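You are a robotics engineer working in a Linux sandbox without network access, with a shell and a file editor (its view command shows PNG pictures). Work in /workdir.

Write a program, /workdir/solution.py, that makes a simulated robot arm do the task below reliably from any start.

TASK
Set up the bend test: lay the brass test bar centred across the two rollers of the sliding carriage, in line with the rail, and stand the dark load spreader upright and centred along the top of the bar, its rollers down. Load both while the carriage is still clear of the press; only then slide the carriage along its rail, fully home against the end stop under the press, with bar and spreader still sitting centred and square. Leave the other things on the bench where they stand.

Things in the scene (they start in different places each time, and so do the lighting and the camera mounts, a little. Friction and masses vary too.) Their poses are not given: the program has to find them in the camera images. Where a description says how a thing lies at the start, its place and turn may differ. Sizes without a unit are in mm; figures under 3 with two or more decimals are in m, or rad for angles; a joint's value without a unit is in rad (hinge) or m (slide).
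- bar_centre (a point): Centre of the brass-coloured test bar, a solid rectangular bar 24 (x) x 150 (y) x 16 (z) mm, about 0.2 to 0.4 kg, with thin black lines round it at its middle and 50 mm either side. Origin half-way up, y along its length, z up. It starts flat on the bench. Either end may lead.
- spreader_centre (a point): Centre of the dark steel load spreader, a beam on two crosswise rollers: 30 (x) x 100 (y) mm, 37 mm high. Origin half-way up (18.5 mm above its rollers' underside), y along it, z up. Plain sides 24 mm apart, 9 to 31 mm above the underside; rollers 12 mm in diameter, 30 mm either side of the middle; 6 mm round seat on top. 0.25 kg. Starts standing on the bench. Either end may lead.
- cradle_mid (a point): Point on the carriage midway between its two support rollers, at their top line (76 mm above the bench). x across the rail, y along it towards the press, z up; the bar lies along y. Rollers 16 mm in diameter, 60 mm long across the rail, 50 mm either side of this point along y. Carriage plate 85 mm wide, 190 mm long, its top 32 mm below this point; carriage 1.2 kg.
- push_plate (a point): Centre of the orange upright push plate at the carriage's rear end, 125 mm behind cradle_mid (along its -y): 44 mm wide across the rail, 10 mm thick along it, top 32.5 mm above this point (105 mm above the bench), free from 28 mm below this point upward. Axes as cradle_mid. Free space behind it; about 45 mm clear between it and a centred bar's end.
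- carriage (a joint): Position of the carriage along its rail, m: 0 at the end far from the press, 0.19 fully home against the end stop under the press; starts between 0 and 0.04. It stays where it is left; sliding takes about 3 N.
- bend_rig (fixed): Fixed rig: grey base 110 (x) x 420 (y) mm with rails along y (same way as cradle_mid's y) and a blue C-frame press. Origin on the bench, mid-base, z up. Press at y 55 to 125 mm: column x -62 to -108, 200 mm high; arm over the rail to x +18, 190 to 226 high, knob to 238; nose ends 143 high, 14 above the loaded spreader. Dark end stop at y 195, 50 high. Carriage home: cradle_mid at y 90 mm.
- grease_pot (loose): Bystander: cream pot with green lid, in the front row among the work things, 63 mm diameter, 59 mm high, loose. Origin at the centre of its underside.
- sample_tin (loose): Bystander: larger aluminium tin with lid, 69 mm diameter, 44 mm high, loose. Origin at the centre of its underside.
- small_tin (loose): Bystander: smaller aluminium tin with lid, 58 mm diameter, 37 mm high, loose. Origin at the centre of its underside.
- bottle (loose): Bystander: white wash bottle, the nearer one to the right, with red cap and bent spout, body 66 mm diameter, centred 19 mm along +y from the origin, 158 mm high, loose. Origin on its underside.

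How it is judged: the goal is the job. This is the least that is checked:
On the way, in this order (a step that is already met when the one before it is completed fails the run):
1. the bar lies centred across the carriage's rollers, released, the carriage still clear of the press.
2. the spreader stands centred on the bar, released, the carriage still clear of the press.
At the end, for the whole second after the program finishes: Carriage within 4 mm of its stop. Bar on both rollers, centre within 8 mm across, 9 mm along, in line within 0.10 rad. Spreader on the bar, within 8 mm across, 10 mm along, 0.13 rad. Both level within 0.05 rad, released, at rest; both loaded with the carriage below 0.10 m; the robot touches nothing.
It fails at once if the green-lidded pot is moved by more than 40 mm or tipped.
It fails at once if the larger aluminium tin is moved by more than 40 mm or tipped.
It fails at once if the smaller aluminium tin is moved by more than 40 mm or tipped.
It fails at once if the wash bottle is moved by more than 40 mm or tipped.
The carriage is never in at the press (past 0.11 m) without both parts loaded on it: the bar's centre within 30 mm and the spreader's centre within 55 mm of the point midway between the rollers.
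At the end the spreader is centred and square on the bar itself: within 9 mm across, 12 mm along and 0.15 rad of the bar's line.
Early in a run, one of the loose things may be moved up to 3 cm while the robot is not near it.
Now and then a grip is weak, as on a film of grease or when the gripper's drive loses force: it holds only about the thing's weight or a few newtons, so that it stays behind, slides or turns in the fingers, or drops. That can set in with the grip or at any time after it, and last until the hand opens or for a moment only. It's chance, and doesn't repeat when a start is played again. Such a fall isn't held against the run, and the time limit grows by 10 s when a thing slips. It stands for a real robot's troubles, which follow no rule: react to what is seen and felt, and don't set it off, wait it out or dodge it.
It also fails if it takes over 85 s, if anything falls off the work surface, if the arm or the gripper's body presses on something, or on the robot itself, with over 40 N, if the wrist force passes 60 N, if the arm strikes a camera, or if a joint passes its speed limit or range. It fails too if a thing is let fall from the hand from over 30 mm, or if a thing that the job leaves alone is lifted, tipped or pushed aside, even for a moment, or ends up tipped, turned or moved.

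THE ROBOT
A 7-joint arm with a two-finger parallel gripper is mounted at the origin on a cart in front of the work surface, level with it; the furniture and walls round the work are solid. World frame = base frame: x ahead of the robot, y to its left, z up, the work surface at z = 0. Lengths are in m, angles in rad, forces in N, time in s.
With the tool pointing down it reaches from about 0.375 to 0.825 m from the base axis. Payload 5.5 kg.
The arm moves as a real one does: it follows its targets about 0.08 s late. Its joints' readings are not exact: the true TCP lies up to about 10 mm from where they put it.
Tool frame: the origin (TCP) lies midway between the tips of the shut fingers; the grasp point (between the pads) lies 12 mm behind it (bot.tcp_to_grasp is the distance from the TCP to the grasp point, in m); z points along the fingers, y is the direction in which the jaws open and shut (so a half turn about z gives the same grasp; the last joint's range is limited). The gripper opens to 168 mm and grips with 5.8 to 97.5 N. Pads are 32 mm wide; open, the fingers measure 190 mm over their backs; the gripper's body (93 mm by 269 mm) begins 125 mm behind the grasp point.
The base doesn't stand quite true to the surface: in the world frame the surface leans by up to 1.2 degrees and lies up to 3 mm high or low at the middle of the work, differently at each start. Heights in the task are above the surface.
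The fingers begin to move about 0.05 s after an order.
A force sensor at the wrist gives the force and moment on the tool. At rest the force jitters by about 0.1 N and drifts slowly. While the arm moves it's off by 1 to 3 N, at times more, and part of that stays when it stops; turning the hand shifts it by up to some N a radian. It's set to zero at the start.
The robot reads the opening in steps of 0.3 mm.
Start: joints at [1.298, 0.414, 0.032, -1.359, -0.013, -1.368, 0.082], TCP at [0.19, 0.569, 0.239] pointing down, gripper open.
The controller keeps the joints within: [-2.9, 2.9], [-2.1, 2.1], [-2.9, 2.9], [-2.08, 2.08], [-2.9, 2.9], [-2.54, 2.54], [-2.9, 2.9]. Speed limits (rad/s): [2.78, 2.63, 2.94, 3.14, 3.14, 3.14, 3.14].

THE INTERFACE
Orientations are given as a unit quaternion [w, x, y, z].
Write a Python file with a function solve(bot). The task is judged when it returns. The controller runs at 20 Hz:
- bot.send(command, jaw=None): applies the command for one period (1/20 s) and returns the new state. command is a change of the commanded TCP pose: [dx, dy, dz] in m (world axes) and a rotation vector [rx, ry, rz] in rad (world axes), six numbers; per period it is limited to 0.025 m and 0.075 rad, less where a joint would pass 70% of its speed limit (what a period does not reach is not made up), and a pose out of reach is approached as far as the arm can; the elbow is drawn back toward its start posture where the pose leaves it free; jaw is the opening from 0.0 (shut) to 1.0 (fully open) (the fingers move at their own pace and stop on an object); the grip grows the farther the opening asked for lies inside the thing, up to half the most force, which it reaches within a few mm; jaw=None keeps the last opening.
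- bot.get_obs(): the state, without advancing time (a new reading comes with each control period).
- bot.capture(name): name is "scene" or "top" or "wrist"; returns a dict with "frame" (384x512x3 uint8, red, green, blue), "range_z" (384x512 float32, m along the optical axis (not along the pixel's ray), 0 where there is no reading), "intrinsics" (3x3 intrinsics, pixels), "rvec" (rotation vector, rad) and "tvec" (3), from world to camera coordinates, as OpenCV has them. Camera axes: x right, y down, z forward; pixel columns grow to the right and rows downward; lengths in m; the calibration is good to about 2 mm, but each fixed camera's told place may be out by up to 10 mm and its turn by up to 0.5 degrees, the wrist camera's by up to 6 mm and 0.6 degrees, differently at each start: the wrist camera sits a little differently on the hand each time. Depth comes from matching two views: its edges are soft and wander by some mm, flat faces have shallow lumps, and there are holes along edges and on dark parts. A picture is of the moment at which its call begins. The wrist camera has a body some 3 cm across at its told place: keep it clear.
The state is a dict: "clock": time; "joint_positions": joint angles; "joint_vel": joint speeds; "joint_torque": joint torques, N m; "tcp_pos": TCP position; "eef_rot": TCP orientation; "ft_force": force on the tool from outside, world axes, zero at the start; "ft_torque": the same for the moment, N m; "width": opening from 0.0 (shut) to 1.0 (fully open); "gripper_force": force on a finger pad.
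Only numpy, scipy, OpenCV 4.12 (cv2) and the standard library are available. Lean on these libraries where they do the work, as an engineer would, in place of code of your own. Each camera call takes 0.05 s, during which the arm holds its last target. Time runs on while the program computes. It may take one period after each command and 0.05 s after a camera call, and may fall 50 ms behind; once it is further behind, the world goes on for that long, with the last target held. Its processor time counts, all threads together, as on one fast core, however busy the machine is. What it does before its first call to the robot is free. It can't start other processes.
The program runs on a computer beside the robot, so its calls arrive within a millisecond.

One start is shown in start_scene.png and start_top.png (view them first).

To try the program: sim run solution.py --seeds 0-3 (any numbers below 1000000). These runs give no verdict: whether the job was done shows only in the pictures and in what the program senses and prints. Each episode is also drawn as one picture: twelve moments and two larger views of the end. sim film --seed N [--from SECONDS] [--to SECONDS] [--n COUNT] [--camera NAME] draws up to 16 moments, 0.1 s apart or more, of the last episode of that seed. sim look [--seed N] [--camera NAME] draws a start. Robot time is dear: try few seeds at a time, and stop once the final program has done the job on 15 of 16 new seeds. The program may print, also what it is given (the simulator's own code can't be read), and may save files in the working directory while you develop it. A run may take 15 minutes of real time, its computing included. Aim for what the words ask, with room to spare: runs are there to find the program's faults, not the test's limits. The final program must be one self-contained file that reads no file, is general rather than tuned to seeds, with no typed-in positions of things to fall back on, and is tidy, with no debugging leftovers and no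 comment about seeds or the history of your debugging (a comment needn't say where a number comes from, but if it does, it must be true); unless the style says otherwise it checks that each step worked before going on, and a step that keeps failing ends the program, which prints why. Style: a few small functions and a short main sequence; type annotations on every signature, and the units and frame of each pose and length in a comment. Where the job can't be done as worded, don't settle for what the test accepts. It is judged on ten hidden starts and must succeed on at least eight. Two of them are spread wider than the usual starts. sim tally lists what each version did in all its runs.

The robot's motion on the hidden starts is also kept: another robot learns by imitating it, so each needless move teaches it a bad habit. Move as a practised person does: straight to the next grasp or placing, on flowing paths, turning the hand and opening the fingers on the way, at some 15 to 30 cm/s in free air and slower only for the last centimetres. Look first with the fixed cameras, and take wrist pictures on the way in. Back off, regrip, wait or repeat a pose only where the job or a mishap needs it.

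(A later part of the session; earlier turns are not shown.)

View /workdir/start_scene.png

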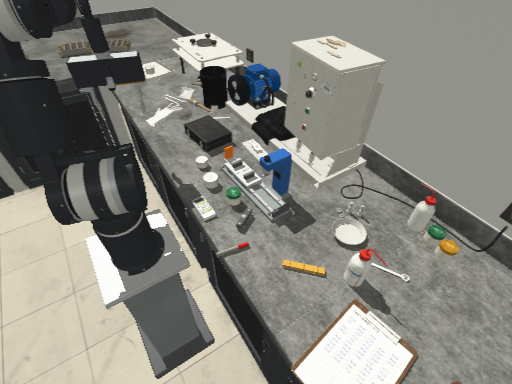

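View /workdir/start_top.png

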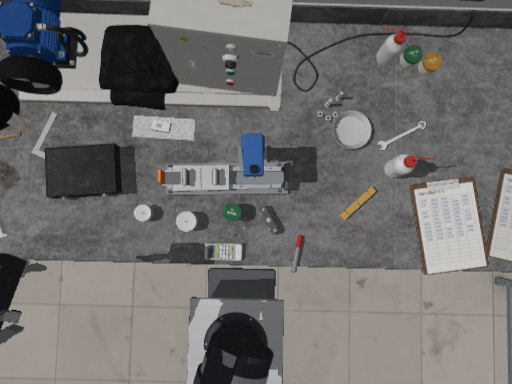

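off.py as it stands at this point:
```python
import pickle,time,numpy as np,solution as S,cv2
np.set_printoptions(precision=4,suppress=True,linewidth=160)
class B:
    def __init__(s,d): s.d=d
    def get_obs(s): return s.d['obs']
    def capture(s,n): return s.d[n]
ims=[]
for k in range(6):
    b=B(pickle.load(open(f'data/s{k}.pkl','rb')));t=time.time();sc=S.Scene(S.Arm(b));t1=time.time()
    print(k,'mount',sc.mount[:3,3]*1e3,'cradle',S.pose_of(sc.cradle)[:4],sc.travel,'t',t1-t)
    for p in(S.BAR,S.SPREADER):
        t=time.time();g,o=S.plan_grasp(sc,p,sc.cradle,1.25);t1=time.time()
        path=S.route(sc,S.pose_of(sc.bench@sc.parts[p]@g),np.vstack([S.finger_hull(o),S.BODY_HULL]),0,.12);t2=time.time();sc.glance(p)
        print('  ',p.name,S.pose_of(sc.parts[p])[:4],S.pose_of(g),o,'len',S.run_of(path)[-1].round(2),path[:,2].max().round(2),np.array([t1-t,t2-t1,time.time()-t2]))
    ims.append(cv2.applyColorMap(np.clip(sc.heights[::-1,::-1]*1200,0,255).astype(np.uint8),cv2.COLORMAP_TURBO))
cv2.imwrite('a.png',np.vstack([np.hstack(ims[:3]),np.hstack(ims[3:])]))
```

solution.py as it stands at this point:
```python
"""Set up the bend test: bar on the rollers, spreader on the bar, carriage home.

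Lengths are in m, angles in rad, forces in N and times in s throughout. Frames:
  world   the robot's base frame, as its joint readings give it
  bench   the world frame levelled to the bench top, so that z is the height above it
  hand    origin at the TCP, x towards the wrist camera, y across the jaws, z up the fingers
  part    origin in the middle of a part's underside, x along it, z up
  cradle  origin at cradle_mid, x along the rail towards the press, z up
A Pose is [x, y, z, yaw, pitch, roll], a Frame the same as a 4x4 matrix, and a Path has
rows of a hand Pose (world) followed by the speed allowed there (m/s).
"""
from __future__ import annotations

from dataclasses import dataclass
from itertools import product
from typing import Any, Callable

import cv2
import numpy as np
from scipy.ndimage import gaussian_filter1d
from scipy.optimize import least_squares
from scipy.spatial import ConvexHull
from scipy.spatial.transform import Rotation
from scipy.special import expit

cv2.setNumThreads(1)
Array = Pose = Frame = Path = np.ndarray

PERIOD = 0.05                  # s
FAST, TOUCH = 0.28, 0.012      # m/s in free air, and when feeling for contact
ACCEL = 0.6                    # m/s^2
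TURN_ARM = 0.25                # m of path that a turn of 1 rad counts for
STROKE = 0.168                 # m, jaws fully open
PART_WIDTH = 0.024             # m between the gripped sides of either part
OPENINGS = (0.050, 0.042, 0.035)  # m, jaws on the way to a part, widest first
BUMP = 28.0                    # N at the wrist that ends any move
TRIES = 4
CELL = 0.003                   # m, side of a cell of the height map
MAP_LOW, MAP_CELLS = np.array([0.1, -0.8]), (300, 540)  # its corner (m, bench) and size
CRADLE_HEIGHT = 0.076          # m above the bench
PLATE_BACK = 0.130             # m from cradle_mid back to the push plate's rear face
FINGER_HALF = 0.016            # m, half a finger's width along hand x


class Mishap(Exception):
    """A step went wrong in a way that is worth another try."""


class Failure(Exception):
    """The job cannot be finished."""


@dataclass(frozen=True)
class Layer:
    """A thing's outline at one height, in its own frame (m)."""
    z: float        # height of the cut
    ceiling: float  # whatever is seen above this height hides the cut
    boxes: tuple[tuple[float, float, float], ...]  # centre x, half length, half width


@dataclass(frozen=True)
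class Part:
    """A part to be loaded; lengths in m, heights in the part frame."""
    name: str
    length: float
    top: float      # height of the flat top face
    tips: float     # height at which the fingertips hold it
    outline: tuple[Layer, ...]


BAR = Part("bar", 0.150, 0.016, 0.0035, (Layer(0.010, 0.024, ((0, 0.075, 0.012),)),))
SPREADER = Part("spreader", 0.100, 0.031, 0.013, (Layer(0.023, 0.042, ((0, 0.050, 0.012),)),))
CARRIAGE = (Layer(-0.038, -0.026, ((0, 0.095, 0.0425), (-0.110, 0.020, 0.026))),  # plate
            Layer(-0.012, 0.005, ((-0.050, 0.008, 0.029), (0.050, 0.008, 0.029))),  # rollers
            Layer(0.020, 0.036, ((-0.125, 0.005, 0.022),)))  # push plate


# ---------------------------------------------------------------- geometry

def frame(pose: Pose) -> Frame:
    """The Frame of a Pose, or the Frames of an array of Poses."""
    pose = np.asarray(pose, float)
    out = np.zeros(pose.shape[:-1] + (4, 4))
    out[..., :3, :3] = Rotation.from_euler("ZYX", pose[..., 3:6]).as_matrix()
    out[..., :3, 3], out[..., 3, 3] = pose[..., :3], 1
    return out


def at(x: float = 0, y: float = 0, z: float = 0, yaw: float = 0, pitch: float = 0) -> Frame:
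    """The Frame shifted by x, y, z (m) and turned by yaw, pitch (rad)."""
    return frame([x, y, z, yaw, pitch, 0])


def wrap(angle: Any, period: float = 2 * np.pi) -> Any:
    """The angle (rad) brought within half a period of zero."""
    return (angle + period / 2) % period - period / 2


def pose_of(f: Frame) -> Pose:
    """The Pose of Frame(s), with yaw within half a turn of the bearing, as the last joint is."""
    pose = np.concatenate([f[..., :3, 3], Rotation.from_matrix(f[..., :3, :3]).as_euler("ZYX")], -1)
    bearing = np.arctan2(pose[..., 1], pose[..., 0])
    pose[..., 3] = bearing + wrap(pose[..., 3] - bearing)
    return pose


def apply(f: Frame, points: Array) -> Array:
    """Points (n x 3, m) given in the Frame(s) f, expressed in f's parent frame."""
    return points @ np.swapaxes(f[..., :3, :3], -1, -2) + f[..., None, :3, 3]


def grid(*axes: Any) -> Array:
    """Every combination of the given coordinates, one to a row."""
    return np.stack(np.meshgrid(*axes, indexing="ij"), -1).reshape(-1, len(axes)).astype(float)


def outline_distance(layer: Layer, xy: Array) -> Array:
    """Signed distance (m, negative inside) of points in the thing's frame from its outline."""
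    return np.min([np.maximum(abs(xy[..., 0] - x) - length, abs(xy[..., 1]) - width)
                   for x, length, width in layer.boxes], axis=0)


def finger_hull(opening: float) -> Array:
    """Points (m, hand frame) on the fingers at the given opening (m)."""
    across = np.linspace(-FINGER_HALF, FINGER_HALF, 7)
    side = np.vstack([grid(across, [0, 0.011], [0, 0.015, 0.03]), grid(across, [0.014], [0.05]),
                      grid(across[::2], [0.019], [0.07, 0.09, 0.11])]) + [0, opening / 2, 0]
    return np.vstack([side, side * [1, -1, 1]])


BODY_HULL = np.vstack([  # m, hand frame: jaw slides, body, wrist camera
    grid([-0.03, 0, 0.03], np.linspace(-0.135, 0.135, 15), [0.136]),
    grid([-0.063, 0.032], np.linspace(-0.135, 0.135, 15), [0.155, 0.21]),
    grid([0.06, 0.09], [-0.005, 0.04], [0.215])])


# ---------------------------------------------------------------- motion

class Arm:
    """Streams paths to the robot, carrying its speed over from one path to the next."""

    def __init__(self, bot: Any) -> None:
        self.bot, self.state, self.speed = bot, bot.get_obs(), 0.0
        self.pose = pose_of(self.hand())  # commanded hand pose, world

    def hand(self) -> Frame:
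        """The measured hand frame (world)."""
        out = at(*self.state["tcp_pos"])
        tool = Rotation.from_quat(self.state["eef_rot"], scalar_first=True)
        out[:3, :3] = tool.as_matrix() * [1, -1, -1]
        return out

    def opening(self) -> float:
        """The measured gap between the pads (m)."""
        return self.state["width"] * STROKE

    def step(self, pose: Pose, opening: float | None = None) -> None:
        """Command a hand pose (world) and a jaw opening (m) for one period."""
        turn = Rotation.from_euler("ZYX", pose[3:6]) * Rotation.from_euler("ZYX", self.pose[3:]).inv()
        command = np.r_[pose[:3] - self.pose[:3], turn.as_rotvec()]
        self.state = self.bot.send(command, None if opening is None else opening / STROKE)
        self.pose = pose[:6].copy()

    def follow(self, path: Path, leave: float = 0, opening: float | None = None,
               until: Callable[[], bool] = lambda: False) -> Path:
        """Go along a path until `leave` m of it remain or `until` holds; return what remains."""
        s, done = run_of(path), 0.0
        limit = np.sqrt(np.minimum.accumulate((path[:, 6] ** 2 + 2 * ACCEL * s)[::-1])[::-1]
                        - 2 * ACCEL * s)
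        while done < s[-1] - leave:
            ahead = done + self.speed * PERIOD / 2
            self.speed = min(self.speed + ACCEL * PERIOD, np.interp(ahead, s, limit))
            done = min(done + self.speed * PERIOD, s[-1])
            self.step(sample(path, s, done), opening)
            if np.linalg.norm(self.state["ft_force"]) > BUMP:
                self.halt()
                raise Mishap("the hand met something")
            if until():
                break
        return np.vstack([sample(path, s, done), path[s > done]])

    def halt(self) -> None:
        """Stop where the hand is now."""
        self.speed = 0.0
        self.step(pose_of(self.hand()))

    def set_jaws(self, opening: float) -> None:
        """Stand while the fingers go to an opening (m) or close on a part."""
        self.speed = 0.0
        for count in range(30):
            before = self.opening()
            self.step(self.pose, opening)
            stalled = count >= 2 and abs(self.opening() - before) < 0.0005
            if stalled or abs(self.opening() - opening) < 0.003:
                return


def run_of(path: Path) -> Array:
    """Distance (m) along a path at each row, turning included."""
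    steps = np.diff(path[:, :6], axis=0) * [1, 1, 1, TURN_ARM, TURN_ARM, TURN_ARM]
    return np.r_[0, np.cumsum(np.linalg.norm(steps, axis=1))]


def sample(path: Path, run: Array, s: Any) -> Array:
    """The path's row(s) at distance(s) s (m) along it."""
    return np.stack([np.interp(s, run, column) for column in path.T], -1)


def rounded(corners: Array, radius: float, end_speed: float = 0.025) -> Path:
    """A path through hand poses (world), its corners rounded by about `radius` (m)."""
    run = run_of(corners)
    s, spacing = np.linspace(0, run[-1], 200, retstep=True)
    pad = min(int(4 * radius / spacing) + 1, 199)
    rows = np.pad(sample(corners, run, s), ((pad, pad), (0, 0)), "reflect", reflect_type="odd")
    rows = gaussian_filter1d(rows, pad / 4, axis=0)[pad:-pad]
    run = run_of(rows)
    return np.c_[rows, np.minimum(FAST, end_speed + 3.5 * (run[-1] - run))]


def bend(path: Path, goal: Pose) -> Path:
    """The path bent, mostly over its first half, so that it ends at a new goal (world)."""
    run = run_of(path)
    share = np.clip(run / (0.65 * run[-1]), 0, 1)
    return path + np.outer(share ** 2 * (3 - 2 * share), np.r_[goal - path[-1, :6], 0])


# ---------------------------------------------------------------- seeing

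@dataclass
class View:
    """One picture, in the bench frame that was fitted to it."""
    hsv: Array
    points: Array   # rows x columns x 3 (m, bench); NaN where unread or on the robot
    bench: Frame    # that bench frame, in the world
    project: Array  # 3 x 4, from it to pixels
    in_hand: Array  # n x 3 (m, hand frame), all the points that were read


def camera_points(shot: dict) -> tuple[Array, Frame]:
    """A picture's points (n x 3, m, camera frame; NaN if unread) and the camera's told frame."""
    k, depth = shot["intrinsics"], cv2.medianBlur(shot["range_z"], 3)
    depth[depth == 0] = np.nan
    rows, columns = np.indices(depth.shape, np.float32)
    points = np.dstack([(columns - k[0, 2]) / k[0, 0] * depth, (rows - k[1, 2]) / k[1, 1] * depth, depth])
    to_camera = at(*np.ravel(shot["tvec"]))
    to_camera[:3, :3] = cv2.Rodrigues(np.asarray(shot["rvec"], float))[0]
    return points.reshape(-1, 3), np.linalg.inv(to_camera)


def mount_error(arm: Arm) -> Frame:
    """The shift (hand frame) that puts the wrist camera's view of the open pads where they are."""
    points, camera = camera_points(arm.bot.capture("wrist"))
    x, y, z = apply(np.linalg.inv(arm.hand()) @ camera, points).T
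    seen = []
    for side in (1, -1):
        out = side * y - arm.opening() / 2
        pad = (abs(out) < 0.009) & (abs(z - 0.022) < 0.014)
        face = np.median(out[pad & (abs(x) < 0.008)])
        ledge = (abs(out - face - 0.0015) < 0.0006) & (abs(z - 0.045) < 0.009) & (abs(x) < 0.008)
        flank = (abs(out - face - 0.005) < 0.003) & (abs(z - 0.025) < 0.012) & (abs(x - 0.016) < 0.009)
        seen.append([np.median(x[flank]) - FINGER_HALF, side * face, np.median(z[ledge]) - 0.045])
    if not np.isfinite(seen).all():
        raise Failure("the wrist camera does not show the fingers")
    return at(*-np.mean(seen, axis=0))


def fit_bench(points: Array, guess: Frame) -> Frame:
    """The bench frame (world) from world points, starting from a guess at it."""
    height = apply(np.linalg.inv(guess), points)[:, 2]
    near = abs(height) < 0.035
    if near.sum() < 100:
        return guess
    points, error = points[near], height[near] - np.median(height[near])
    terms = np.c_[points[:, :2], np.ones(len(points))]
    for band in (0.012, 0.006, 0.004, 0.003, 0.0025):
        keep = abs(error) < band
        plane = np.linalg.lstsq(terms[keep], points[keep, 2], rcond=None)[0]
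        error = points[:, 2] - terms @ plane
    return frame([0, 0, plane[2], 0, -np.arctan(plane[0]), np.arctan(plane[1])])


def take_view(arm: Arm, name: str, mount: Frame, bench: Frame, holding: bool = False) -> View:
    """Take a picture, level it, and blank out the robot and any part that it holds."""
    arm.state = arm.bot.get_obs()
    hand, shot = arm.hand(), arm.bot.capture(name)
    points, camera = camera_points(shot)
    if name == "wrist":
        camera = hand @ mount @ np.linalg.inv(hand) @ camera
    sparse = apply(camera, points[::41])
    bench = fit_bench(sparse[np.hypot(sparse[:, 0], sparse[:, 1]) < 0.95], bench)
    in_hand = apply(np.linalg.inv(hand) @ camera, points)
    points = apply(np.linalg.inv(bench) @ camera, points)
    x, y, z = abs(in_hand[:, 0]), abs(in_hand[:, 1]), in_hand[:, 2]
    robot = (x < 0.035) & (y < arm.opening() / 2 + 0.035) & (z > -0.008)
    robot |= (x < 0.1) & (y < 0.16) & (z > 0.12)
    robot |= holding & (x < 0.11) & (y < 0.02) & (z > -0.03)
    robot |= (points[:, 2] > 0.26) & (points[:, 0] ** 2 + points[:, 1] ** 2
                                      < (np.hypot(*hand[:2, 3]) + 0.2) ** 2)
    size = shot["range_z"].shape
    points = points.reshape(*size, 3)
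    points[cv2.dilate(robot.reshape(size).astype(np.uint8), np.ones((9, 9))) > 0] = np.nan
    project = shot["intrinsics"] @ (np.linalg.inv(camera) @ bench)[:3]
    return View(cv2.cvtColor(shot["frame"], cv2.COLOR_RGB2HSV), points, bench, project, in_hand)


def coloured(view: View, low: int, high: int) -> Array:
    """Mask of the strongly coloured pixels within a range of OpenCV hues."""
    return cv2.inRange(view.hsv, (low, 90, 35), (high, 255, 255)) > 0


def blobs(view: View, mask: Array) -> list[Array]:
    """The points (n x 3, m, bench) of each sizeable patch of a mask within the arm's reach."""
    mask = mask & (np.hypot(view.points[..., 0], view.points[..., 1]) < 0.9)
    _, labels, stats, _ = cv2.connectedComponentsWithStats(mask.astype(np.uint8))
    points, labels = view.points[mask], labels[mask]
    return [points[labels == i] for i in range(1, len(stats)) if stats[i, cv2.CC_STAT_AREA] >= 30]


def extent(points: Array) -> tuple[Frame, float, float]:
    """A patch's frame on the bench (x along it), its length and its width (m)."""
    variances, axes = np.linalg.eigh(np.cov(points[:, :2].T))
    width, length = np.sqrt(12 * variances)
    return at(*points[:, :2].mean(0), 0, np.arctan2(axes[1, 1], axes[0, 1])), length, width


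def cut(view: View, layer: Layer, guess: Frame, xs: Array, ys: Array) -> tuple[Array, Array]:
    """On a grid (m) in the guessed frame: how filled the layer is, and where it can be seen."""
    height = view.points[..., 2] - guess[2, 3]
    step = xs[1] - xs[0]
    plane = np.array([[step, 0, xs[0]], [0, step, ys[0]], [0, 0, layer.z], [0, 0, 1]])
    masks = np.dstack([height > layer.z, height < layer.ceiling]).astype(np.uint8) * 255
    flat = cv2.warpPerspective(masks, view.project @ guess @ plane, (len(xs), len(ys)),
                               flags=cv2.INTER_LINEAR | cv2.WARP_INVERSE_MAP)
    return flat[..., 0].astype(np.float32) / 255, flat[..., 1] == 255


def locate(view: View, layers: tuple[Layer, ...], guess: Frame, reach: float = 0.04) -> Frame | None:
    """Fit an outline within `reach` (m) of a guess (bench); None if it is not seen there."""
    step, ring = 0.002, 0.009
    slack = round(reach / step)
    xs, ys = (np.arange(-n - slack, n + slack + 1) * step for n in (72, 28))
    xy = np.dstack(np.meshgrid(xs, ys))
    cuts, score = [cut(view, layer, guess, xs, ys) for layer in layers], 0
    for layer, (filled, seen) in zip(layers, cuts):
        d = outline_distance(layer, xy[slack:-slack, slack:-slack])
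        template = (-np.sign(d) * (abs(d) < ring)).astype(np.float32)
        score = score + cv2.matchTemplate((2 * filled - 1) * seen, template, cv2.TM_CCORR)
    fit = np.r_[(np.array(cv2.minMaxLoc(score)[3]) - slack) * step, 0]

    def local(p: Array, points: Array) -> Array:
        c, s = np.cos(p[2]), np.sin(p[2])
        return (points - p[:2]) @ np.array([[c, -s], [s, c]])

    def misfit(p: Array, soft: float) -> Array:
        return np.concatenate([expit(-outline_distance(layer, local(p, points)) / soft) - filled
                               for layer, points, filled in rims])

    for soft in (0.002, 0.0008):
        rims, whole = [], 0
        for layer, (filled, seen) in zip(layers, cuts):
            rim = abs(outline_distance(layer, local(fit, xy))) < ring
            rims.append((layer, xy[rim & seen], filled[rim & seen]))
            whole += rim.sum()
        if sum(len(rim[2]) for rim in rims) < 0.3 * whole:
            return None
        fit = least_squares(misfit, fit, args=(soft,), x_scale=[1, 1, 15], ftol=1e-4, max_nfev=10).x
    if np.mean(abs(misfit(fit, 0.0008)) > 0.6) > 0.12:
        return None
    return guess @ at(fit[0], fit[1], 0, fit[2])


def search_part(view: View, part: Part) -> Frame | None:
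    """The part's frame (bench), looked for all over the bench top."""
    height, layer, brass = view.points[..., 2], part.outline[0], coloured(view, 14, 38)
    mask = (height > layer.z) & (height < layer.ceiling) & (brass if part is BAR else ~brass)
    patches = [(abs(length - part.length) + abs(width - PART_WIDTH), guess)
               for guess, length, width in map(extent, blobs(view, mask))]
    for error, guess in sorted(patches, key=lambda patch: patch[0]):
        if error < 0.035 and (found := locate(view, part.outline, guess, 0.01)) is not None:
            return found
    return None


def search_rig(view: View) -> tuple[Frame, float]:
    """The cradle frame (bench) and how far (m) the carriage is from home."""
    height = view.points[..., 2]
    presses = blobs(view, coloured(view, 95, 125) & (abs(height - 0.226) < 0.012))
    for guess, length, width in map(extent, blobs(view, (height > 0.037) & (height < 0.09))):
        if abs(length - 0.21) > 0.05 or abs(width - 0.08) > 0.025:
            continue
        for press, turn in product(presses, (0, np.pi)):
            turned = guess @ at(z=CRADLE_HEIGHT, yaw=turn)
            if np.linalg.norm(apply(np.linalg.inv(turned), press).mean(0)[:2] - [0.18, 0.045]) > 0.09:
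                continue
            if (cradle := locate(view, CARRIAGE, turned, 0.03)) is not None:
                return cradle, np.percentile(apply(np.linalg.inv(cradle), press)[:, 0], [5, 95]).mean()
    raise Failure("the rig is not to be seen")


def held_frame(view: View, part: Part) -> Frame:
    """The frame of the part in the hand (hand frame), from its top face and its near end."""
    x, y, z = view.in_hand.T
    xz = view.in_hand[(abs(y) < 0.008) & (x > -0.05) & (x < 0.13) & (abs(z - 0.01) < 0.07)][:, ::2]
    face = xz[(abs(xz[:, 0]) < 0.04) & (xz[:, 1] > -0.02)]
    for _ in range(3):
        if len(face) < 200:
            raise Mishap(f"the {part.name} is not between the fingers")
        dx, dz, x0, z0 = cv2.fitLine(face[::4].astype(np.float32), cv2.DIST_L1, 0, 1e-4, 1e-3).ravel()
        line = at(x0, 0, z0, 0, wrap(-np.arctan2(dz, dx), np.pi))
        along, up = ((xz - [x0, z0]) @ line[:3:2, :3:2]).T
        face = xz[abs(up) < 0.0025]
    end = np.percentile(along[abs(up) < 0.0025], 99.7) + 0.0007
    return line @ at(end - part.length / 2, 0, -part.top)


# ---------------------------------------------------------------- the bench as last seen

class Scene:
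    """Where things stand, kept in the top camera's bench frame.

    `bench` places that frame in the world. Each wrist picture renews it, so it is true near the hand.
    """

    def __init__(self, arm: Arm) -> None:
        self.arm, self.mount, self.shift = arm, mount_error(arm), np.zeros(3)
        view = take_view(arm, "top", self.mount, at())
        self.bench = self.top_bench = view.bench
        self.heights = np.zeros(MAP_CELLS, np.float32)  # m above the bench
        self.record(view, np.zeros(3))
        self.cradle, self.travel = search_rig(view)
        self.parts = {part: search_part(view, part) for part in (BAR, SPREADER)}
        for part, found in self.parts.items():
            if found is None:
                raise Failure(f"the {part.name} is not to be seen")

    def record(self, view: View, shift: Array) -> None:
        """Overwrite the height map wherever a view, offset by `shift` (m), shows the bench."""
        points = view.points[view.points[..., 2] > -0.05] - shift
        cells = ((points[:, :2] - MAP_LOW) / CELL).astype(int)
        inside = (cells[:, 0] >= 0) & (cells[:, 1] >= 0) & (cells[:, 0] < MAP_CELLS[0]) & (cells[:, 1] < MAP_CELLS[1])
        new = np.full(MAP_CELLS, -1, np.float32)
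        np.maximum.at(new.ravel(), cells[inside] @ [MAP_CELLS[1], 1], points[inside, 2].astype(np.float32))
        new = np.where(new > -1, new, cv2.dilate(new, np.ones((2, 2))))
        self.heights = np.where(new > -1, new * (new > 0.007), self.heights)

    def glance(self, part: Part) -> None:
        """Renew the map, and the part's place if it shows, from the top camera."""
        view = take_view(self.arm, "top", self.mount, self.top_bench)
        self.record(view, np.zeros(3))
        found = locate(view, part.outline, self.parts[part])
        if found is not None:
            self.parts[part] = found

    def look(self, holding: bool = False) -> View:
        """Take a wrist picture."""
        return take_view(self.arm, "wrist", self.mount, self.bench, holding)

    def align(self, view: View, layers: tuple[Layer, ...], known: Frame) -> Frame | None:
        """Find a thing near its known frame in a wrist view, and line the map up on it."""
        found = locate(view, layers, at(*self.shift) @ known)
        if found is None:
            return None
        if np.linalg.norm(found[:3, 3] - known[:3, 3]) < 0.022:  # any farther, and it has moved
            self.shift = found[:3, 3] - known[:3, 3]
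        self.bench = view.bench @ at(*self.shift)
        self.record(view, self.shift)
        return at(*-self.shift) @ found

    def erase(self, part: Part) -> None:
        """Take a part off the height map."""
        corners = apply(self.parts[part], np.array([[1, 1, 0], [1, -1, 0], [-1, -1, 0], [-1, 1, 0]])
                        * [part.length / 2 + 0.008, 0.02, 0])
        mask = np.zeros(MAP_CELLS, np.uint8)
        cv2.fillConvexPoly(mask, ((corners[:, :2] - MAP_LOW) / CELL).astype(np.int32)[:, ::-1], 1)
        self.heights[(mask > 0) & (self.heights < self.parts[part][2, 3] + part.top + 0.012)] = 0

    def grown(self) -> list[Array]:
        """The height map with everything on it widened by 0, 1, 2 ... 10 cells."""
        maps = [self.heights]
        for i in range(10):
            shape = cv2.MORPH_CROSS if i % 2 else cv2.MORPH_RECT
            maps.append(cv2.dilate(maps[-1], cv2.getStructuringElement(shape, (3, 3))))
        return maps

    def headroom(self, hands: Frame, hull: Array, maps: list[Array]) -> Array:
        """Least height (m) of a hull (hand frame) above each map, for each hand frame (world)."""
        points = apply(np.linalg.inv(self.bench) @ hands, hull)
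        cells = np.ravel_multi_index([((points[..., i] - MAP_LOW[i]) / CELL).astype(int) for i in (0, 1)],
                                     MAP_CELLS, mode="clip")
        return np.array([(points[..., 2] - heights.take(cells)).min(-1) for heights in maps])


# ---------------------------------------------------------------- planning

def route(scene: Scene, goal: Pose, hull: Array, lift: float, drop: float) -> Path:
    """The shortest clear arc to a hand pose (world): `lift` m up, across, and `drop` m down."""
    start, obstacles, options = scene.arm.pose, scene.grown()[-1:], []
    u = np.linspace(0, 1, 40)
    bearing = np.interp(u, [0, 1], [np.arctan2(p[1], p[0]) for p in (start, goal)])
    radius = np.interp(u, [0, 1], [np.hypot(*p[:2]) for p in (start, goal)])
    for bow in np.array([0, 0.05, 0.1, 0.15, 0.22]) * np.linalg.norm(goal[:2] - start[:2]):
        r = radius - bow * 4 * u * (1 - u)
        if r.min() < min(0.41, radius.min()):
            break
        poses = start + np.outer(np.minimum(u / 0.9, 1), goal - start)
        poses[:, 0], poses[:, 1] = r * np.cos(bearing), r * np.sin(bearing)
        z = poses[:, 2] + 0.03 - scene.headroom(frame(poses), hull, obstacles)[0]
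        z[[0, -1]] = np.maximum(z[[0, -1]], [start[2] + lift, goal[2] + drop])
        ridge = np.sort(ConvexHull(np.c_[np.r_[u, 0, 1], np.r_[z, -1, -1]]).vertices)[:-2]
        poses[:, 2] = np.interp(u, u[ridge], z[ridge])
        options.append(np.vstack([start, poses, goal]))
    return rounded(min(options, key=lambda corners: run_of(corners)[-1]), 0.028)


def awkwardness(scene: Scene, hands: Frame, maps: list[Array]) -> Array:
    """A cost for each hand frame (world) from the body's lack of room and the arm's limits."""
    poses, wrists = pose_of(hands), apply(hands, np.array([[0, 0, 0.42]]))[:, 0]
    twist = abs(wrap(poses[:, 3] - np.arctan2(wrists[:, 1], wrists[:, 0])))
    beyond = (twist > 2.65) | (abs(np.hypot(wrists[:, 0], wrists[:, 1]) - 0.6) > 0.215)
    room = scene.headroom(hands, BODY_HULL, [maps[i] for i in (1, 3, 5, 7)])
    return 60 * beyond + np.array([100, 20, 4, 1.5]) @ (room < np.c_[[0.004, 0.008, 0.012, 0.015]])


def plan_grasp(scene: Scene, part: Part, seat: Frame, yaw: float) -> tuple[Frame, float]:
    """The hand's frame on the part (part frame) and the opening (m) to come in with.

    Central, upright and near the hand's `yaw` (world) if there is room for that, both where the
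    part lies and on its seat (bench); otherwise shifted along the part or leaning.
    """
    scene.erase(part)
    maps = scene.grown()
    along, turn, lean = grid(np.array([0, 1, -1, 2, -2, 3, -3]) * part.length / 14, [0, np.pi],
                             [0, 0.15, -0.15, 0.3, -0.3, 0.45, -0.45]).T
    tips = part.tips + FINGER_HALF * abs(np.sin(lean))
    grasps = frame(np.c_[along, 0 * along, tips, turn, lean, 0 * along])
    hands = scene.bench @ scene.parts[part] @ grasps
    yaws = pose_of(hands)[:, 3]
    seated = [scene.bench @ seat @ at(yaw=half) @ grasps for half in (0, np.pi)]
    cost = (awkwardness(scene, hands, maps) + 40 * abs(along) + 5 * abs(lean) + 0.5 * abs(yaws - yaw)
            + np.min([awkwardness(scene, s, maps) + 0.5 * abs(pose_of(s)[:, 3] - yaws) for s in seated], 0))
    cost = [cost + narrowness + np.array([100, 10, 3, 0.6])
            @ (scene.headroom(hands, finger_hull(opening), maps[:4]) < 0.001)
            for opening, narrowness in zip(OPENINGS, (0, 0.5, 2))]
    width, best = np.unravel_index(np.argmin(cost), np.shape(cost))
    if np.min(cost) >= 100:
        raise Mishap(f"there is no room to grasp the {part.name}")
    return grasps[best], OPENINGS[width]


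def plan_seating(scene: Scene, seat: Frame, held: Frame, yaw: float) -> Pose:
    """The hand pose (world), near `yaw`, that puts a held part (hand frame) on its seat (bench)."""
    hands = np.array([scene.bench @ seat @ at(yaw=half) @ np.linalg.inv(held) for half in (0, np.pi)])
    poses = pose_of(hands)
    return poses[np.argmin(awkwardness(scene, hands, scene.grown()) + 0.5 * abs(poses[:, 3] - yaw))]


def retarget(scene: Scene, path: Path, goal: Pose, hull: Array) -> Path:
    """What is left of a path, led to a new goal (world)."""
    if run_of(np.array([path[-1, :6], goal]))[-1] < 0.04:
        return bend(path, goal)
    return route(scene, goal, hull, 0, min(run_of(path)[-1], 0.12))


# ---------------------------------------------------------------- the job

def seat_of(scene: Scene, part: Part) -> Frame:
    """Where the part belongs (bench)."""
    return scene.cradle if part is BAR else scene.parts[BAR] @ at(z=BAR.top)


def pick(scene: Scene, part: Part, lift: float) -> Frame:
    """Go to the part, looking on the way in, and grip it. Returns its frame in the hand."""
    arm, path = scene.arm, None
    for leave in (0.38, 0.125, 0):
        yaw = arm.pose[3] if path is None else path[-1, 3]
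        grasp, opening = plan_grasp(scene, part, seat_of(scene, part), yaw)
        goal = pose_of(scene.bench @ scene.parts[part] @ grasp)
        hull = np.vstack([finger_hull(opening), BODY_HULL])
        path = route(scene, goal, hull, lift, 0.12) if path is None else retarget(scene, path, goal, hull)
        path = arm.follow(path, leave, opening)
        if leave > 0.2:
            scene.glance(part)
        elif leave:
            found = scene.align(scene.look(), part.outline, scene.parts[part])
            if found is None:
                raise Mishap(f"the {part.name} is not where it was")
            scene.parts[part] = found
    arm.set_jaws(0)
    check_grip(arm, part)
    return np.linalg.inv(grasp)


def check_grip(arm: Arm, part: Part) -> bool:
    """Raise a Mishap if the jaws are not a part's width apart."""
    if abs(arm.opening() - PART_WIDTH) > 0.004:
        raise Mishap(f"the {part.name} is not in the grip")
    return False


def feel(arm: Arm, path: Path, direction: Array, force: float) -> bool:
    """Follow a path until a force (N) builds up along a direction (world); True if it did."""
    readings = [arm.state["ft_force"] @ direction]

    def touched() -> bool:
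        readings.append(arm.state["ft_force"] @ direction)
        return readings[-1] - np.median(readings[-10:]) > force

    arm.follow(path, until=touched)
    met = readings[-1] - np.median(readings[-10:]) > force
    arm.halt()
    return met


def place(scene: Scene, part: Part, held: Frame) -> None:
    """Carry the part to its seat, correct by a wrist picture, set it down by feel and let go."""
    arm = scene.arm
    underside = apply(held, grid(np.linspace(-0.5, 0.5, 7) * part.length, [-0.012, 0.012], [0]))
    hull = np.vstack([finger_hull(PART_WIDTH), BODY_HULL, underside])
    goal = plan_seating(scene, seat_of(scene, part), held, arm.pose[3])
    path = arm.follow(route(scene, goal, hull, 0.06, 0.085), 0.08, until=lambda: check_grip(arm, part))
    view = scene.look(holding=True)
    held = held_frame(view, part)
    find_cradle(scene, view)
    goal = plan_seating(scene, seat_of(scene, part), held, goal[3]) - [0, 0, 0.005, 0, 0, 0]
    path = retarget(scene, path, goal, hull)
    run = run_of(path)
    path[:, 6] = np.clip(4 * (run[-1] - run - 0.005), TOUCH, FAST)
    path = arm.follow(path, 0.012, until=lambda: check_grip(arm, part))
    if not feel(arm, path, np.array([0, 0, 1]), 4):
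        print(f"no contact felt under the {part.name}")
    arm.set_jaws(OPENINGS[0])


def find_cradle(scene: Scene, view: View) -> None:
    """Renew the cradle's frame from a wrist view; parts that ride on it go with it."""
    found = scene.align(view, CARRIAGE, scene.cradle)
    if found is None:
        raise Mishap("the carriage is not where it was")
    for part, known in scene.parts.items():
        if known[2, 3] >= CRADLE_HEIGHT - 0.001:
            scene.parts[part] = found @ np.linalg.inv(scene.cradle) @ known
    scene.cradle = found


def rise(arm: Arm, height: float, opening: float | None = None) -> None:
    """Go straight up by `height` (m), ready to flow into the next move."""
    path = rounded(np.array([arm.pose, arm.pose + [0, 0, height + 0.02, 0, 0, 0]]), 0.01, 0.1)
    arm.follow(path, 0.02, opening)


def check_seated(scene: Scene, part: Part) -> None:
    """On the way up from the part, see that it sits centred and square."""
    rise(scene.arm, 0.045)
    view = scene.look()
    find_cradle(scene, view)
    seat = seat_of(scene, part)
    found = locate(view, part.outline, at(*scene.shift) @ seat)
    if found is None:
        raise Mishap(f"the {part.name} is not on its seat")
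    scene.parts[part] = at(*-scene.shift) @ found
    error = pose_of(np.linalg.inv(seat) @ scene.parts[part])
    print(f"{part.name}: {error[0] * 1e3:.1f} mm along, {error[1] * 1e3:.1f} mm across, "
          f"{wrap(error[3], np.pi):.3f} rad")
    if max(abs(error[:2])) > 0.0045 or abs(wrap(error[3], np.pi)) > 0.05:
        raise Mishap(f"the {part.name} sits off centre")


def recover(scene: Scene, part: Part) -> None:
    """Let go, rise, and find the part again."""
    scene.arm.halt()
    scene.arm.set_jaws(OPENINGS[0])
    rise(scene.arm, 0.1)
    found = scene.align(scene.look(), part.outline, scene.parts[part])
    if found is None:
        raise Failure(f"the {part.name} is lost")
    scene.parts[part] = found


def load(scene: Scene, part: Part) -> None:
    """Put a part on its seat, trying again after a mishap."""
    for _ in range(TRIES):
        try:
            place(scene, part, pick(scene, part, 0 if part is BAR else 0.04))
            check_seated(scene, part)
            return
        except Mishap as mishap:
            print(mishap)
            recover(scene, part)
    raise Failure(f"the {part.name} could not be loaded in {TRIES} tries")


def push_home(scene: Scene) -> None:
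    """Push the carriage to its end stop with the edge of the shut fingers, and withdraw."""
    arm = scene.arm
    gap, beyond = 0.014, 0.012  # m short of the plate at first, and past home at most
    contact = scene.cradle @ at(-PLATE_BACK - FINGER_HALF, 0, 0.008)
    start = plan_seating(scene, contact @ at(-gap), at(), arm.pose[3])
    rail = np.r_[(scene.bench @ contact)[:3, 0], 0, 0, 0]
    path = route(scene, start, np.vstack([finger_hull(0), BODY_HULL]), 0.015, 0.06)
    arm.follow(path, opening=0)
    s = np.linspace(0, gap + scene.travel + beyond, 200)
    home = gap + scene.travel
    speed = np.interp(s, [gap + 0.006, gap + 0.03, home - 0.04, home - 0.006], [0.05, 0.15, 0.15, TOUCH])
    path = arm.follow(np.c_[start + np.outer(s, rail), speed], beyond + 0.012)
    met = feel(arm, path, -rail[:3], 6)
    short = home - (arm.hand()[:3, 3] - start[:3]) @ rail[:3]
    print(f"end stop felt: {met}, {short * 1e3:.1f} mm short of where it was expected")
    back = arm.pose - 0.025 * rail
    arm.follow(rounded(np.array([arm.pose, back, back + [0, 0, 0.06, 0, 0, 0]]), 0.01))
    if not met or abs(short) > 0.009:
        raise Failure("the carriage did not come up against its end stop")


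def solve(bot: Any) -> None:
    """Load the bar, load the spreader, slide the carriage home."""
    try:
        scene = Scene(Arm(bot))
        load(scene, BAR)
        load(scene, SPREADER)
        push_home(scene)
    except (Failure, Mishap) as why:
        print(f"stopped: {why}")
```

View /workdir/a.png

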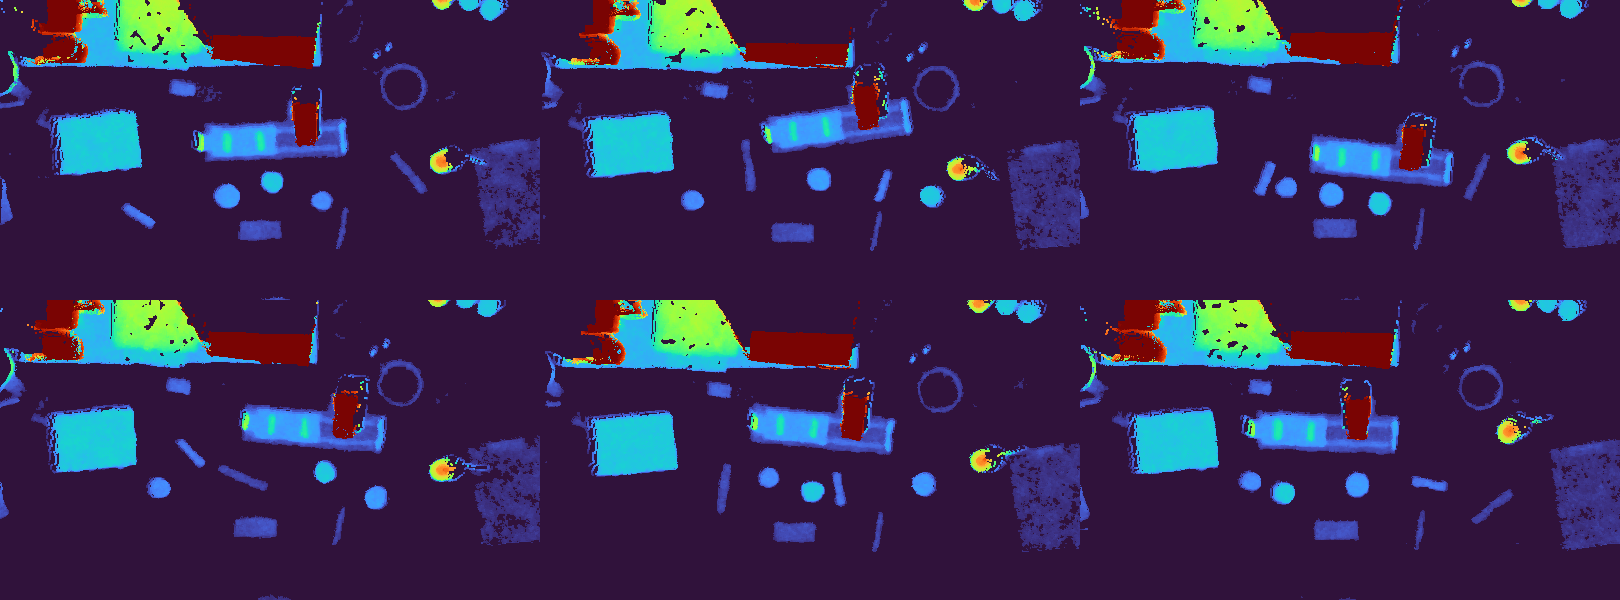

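```bash
cd /workdir; python3 - <<'E'
s=open('solution.py').read()
def rep(a,b):
    global s
    assert s.count(a)==1,a
    s=s.replace(a,b)
def between(a,b,new):
    global s
    i=s.index(a);j=s.index(b,i);s=s[:i]+new+s[j:]
between('def camera_points','def mount_error','''def camera_points(shot: dict) -> tuple[Array, Frame]:
    """A picture's points (m, camera frame; NaN if unread) and the camera's told frame (world)."""
    k, depth = shot["intrinsics"].astype(np.float32), cv2.medianBlur(shot["range_z"], 3)
    depth[depth == 0] = np.nan
    rows, columns = np.indices(depth.shape, np.float32, sparse=True)
    points = cv2.merge([(columns - k[0, 2]) / k[0, 0] * depth, (rows - k[1, 2]) / k[1, 1] * depth, depth])
    to_camera = at(*np.ravel(shot["tvec"]))
    to_camera[:3, :3] = cv2.Rodrigues(np.asarray(shot["rvec"], float))[0]
    return points, np.linalg.inv(to_camera)


def within(points: Array, x: float, y: float, low: float, high: float = 9.0) -> Array:
    """Mask of a picture's points within x and y (m) of the z axis, between two heights (m)."""
    return cv2.inRange(points, (-x, -y, low), (x, y, high)) > 0


''')
rep("apply(np.linalg.inv(arm.hand()) @ camera, points).T","apply(np.linalg.inv(arm.hand()) @ camera, points.reshape(-1, 3)).T")
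between('    sparse = apply(camera','def coloured','''    sparse = apply(camera, points[::7, ::7].reshape(-1, 3))
    bench = fit_bench(sparse[np.hypot(sparse[:, 0], sparse[:, 1]) < 0.95], bench)
    in_hand = cv2.transform(points, (np.linalg.inv(hand) @ camera)[:3])
    points = cv2.transform(points, (np.linalg.inv(bench) @ camera)[:3])
    reach = np.hypot(*hand[:2, 3]) + 0.2
    robot = (within(in_hand, 0.035, arm.opening() / 2 + 0.035, -0.008) | within(in_hand, 0.1, 0.16, 0.12)
             | within(points, reach, reach, 0.26) | holding & within(in_hand, 0.11, 0.02, -0.03))
    points[cv2.dilate(robot.view(np.uint8), np.ones((9, 9))) > 0] = np.nan
    project = shot["intrinsics"] @ (np.linalg.inv(camera) @ bench)[:3]
    return View(cv2.cvtColor(shot["frame"], cv2.COLOR_RGB2HSV), points, bench, project, in_hand)


''')
rep("in_hand: Array  # n x 3 (m, hand frame), all the points that were read","in_hand: Array  # rows x columns x 3 (m, hand frame), the robot included")
rep('''    x, y, z = view.in_hand.T
    xz = view.in_hand[(abs(y) < 0.008) & (x > -0.05) & (x < 0.13) & (abs(z - 0.01) < 0.07)][:, ::2]
''','''    xz = view.in_hand[within(view.in_hand, 0.13, 0.008, -0.06, 0.08)][:, ::2]
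''')
rep('''def cut(view''','''def spout_points(view: View) -> Array:
    """Points (m, bench) for the bottle's red cap and spout, which is too thin to give depth."""
    red = coloured(view, 0, 7) | coloured(view, 170, 180)
    _, labels = cv2.connectedComponents(cv2.dilate(red.view(np.uint8), np.ones((3, 3))))
    rows, columns = np.nonzero(np.isin(labels, labels[red & (view.points[..., 2] > 0.12)]))
    plane = view.project @ at(z=BOTTLE_HEIGHT)[:, [0, 1, 3]]
    xyw = np.linalg.solve(plane, np.array([columns, rows, np.ones(len(rows))])).T
    return np.c_[xyw[:, :2] / xyw[:, 2:], np.full(len(xyw), BOTTLE_HEIGHT)]


def cut(view''')
rep("PLATE_BACK =","BOTTLE_HEIGHT = 0.158          # m\nPLATE_BACK =")
between("    def record(","    def glance",'''    def record(self, points: Array, keep: float = np.inf) -> None:
        """Overwrite the map with points (n x 3, m, bench), but leave things over `keep` m high."""
        i, j = (((points[:, k] - MAP_LOW[k]) / CELL).astype(int) for k in (0, 1))
        new = np.full(MAP_CELLS, -1, np.float32)
        np.maximum.at(new.ravel(), np.ravel_multi_index((i, j), MAP_CELLS, mode="clip"),
                      points[:, 2].astype(np.float32))
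        new = np.where(new > -1, new, cv2.dilate(new, np.ones((2, 2))))
        renew = (new > -1) & ((self.heights < keep) | (new > self.heights))
        self.heights = np.where(renew, new * (new > 0.007), self.heights)

    def survey(self) -> View:
        """Take a top picture and renew the map from it."""
        view = take_view(self.arm, "top", self.mount, self.top_bench)
        self.record(np.vstack([on_bench(view.points), spout_points(view)]))
        return view

''')
rep('''        view = take_view(self.arm, "top", self.mount, self.top_bench)
        self.record(view, np.zeros(3))
        found = locate(view, part''','''        found = locate(self.survey(), part''')
rep('''        view = take_view(arm, "top", self.mount, at())
        self.bench = self.top_bench = view.bench
        self.heights = np.zeros(MAP_CELLS, np.float32)  # m above the bench
        self.record(view, np.zeros(3))
''','''        self.heights = np.zeros(MAP_CELLS, np.float32)  # m above the bench
        self.top_bench = at()
        view = self.survey()
        self.bench = self.top_bench = view.bench
''')
rep("self.record(view, self.shift)","self.record(on_bench(view.points[::2, ::2]) - self.shift, keep=0.07)")
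rep('''def coloured''','''def on_bench(points: Array) -> Array:
    """Those of a picture's points (m, bench) that lie on or over the mapped bench top, n x 3."""
    high = MAP_LOW + CELL * np.array(MAP_CELLS)
    mask = cv2.inRange(points, (*MAP_LOW, -0.05), (*high, 9.0))
    return points.reshape(-1, 3).compress(mask.ravel(), axis=0)


def coloured''')
open('solution.py','w').write(s)
E
cat > mkdev.py <<'E'
import sys
s=open('solution.py').read()
s+='''

import pickle, time, os, traceback
_solve=solve
class Rec:
    def __init__(s,b): s.b=b;s.log=[];s.shots=[];s.tcp_to_grasp=b.tcp_to_grasp;s.jaw=1
    def get_obs(s): return s.b.get_obs()
    def send(s,c,jaw=None):
        if jaw is not None: s.jaw=jaw
        c,j=inject(s,c,s.jaw)
        o=s.b.send(c,j);s.log.append((np.array(c),s.jaw,o));return o
    def capture(s,n):
        o=s.b.get_obs();c=s.b.capture(n);s.shots.append((n,o,c));return c
def inject(s,c,j): return c,j
def _wrapf(name,show):
    f=globals()[name]
    def g(*a,**k):
        r=f(*a,**k);print(f"  [{R.log[-1][2]['clock'] if R.log else 0:.2f}] {name}",show(a,r));return r
    globals()[name]=g
def _p(f):
    p=np.r_[f[:3,3]*1e3,Rotation.from_matrix(f[:3,:3]).as_euler("ZYX")];return "%.1f %.1f %.1f | %.3f %.3f %.3f"%tuple(p)
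_wrapf('plan_grasp',lambda a,r:(a[1].name,_p(r[0]),r[1],'shift',(a[0].shift[:2]*1e3).round(1).tolist()))
_wrapf('held_frame',lambda a,r:_p(r))
_wrapf('feel',lambda a,r:(r,'left mm',round(1e3*float(np.linalg.norm(a[1][-1,:3]-a[0].pose[:3])),1)))
def solve(bot):
    global R
    R=Rec(bot)
    try: _solve(R)
    except Exception: traceback.print_exc(file=__import__('sys').stdout)
    print('end',R.log[-1][2]['clock'] if R.log else 0)
    tag='r%d'%(time.time()*1000%1e9)
    print('log',tag)
    pickle.dump((R.log,R.shots),open(f'data/{tag}.pkl','wb'))
'''
if len(sys.argv)>1: s+=open(sys.argv[1]).read()
open('dev.py','w').write(s)
E
OMP_NUM_THREADS=1 python3 off.py; python3 mkdev.py; sim run dev.py --seeds 2
```

View /workdir/a.png

```text
0 mount [-0.4743 -1.8511 -2.2256] cradle [ 0.5739  0.0878  0.076  -1.5377] 0.185684983464522 t 0.2030162811279297
   bar [ 0.4802 -0.4073  0.     -2.4366] [-0.0107 -0.      0.0082 -3.1416  0.3     0.    ] 0.05 len 1.2 0.26 [0.0135 0.0081 0.0327]
   spreader [0.3524 0.4005 0.     1.0018] [0.    0.    0.013 0.    0.    0.   ] 0.05 len 0.37 0.24 [0.0163 0.012  0.0453]
1 mount [ 2.2741 -5.9771 -1.1594] cradle [ 0.6101  0.0097  0.076  -1.4403] 0.17573908489834353 t 0.1832585334777832
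   bar [0.5026 0.1942 0.     3.2722] [ 0.      0.      0.0035 -3.1416  0.      0.    ] 0.05 len 0.69 0.24 [0.0163 0.0123 0.0404]
   spreader [ 0.4407 -0.21    0.     -3.4843] [ 0.      0.      0.013  -3.1416  0.      0.    ] 0.05 len 1.04 0.24 [0.0234 0.0106 0.0642]
2 mount [ 2.9867 -0.2716 -1.6971] cradle [ 0.5228 -0.0159  0.076  -1.6948] 0.15548263035309678 t 0.1853492259979248
   bar [ 0.4691 -0.3731  0.     -3.5781] [ 0.      0.      0.0035 -3.1416  0.      0.    ] 0.05 len 1.29 0.27 [0.0161 0.0107 0.0427]
   spreader [0.4631 0.2615 0.     2.7379] [-0.0214 -0.      0.0154 -3.1416  0.15    0.    ] 0.05 len 0.72 0.24 [0.0189 0.0118 0.0525]
3 mount [ 4.2876 -0.4778  1.1377] cradle [ 0.62   -0.0442  0.076  -1.666 ] 0.1644864146175798 t 0.18247389793395996
   bar [0.4657 0.0903 0.     1.1691] [0.     0.     0.0035 0.     0.     0.    ] 0.05 len 0.67 0.24 [0.0171 0.0117 0.0404]
   spreader [0.5403 0.2454 0.     0.7908] [0.    0.    0.013 0.    0.    0.   ] 0.05 len 0.61 0.24 [0.0137 0.0117 0.0438]
4 mount [-1.7623 -1.517   4.3248] cradle [ 0.6167  0.049   0.076  -1.6745] 0.16542483502796196 t 0.20199251174926758
   bar [0.4339 0.2684 0.     2.9979] [ 0.      0.      0.0035 -3.1416  0.      0.    ] 0.05 len 0.65 0.24 [0.0173 0.0135 0.0454]
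   spreader [ 0.4314 -0.0768  0.     -2.9735] [ 0.0143  0.      0.013  -3.1416  0.      0.    ] 0.042 len 0.87 0.24 [0.0208 0.0101 0.0537]
5 mount [-4.6048 -0.05    2.3572] cradle [ 0.606   0.1762  0.076  -1.6189] 0.1884024953840796 t 0.19115829467773438
   bar [ 0.378  -0.4176  0.      2.2393] [ 0.      0.      0.0035 -3.1416  0.      0.    ] 0.05 len 1.31 0.24 [0.0142 0.0115 0.0443]
   spreader [ 0.447  -0.2269  0.      1.3869] [0.    0.    0.013 0.    0.    0.   ] 0.05 len 0.97 0.24 [0.0182 0.0076 0.0553]
seed 2: ran (19.45 s)
  peaks (forces smoothed over 0.04 s; joint_speed as a share of its limit): {'wrist_N': 34.91, 'joint_speed': 0.3}
  printed:
      [0.00] plan_grasp ('bar', '0.0 0.0 3.5 | 0.000 0.000 0.000', 0.05, 'shift', [0.0, 0.0])
      [1.35] plan_grasp ('bar', '0.0 0.0 3.5 | 0.000 0.000 0.000', 0.05, 'shift', [0.0, 0.0])
      [2.35] plan_grasp ('bar', '0.0 0.0 3.5 | 0.000 0.000 0.000', 0.05, 'shift', [-11.6, -5.7])
      [4.85] held_frame 0.8 0.0 -3.5 | 0.000 0.000 0.000
      [6.15] feel (np.True_, 'left mm', 5.2)
    bar: 0.3 mm along, 1.0 mm across, -0.001 rad
      [6.80] plan_grasp ('spreader', '0.0 0.0 13.0 | 3.142 0.000 0.000', 0.035, 'shift', [-11.6, -1.8])
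      [7.25] plan_grasp ('spreader', '0.0 0.0 13.0 | 3.142 0.000 0.000', 0.05, 'shift', [-11.6, -1.8])
      [8.25] plan_grasp ('spreader', '0.0 0.0 13.0 | 3.142 0.000 0.000', 0.05, 'shift', [-12.6, -4.1])
      [11.25] held_frame -0.1 0.0 -12.8 | 0.000 0.002 0.000
      [12.55] feel (np.True_, 'left mm', 5.2)
    spreader: 2.2 mm along, 1.0 mm across, -0.000 rad
      [17.25] feel (np.True_, 'left mm', 10.3)
    end stop felt: True, -1.8 mm short of where it was expected
    end 18.15
    log r215684387
seed 2 drawn, picture: /workdir/pics/film_9_2.png
1 run
```

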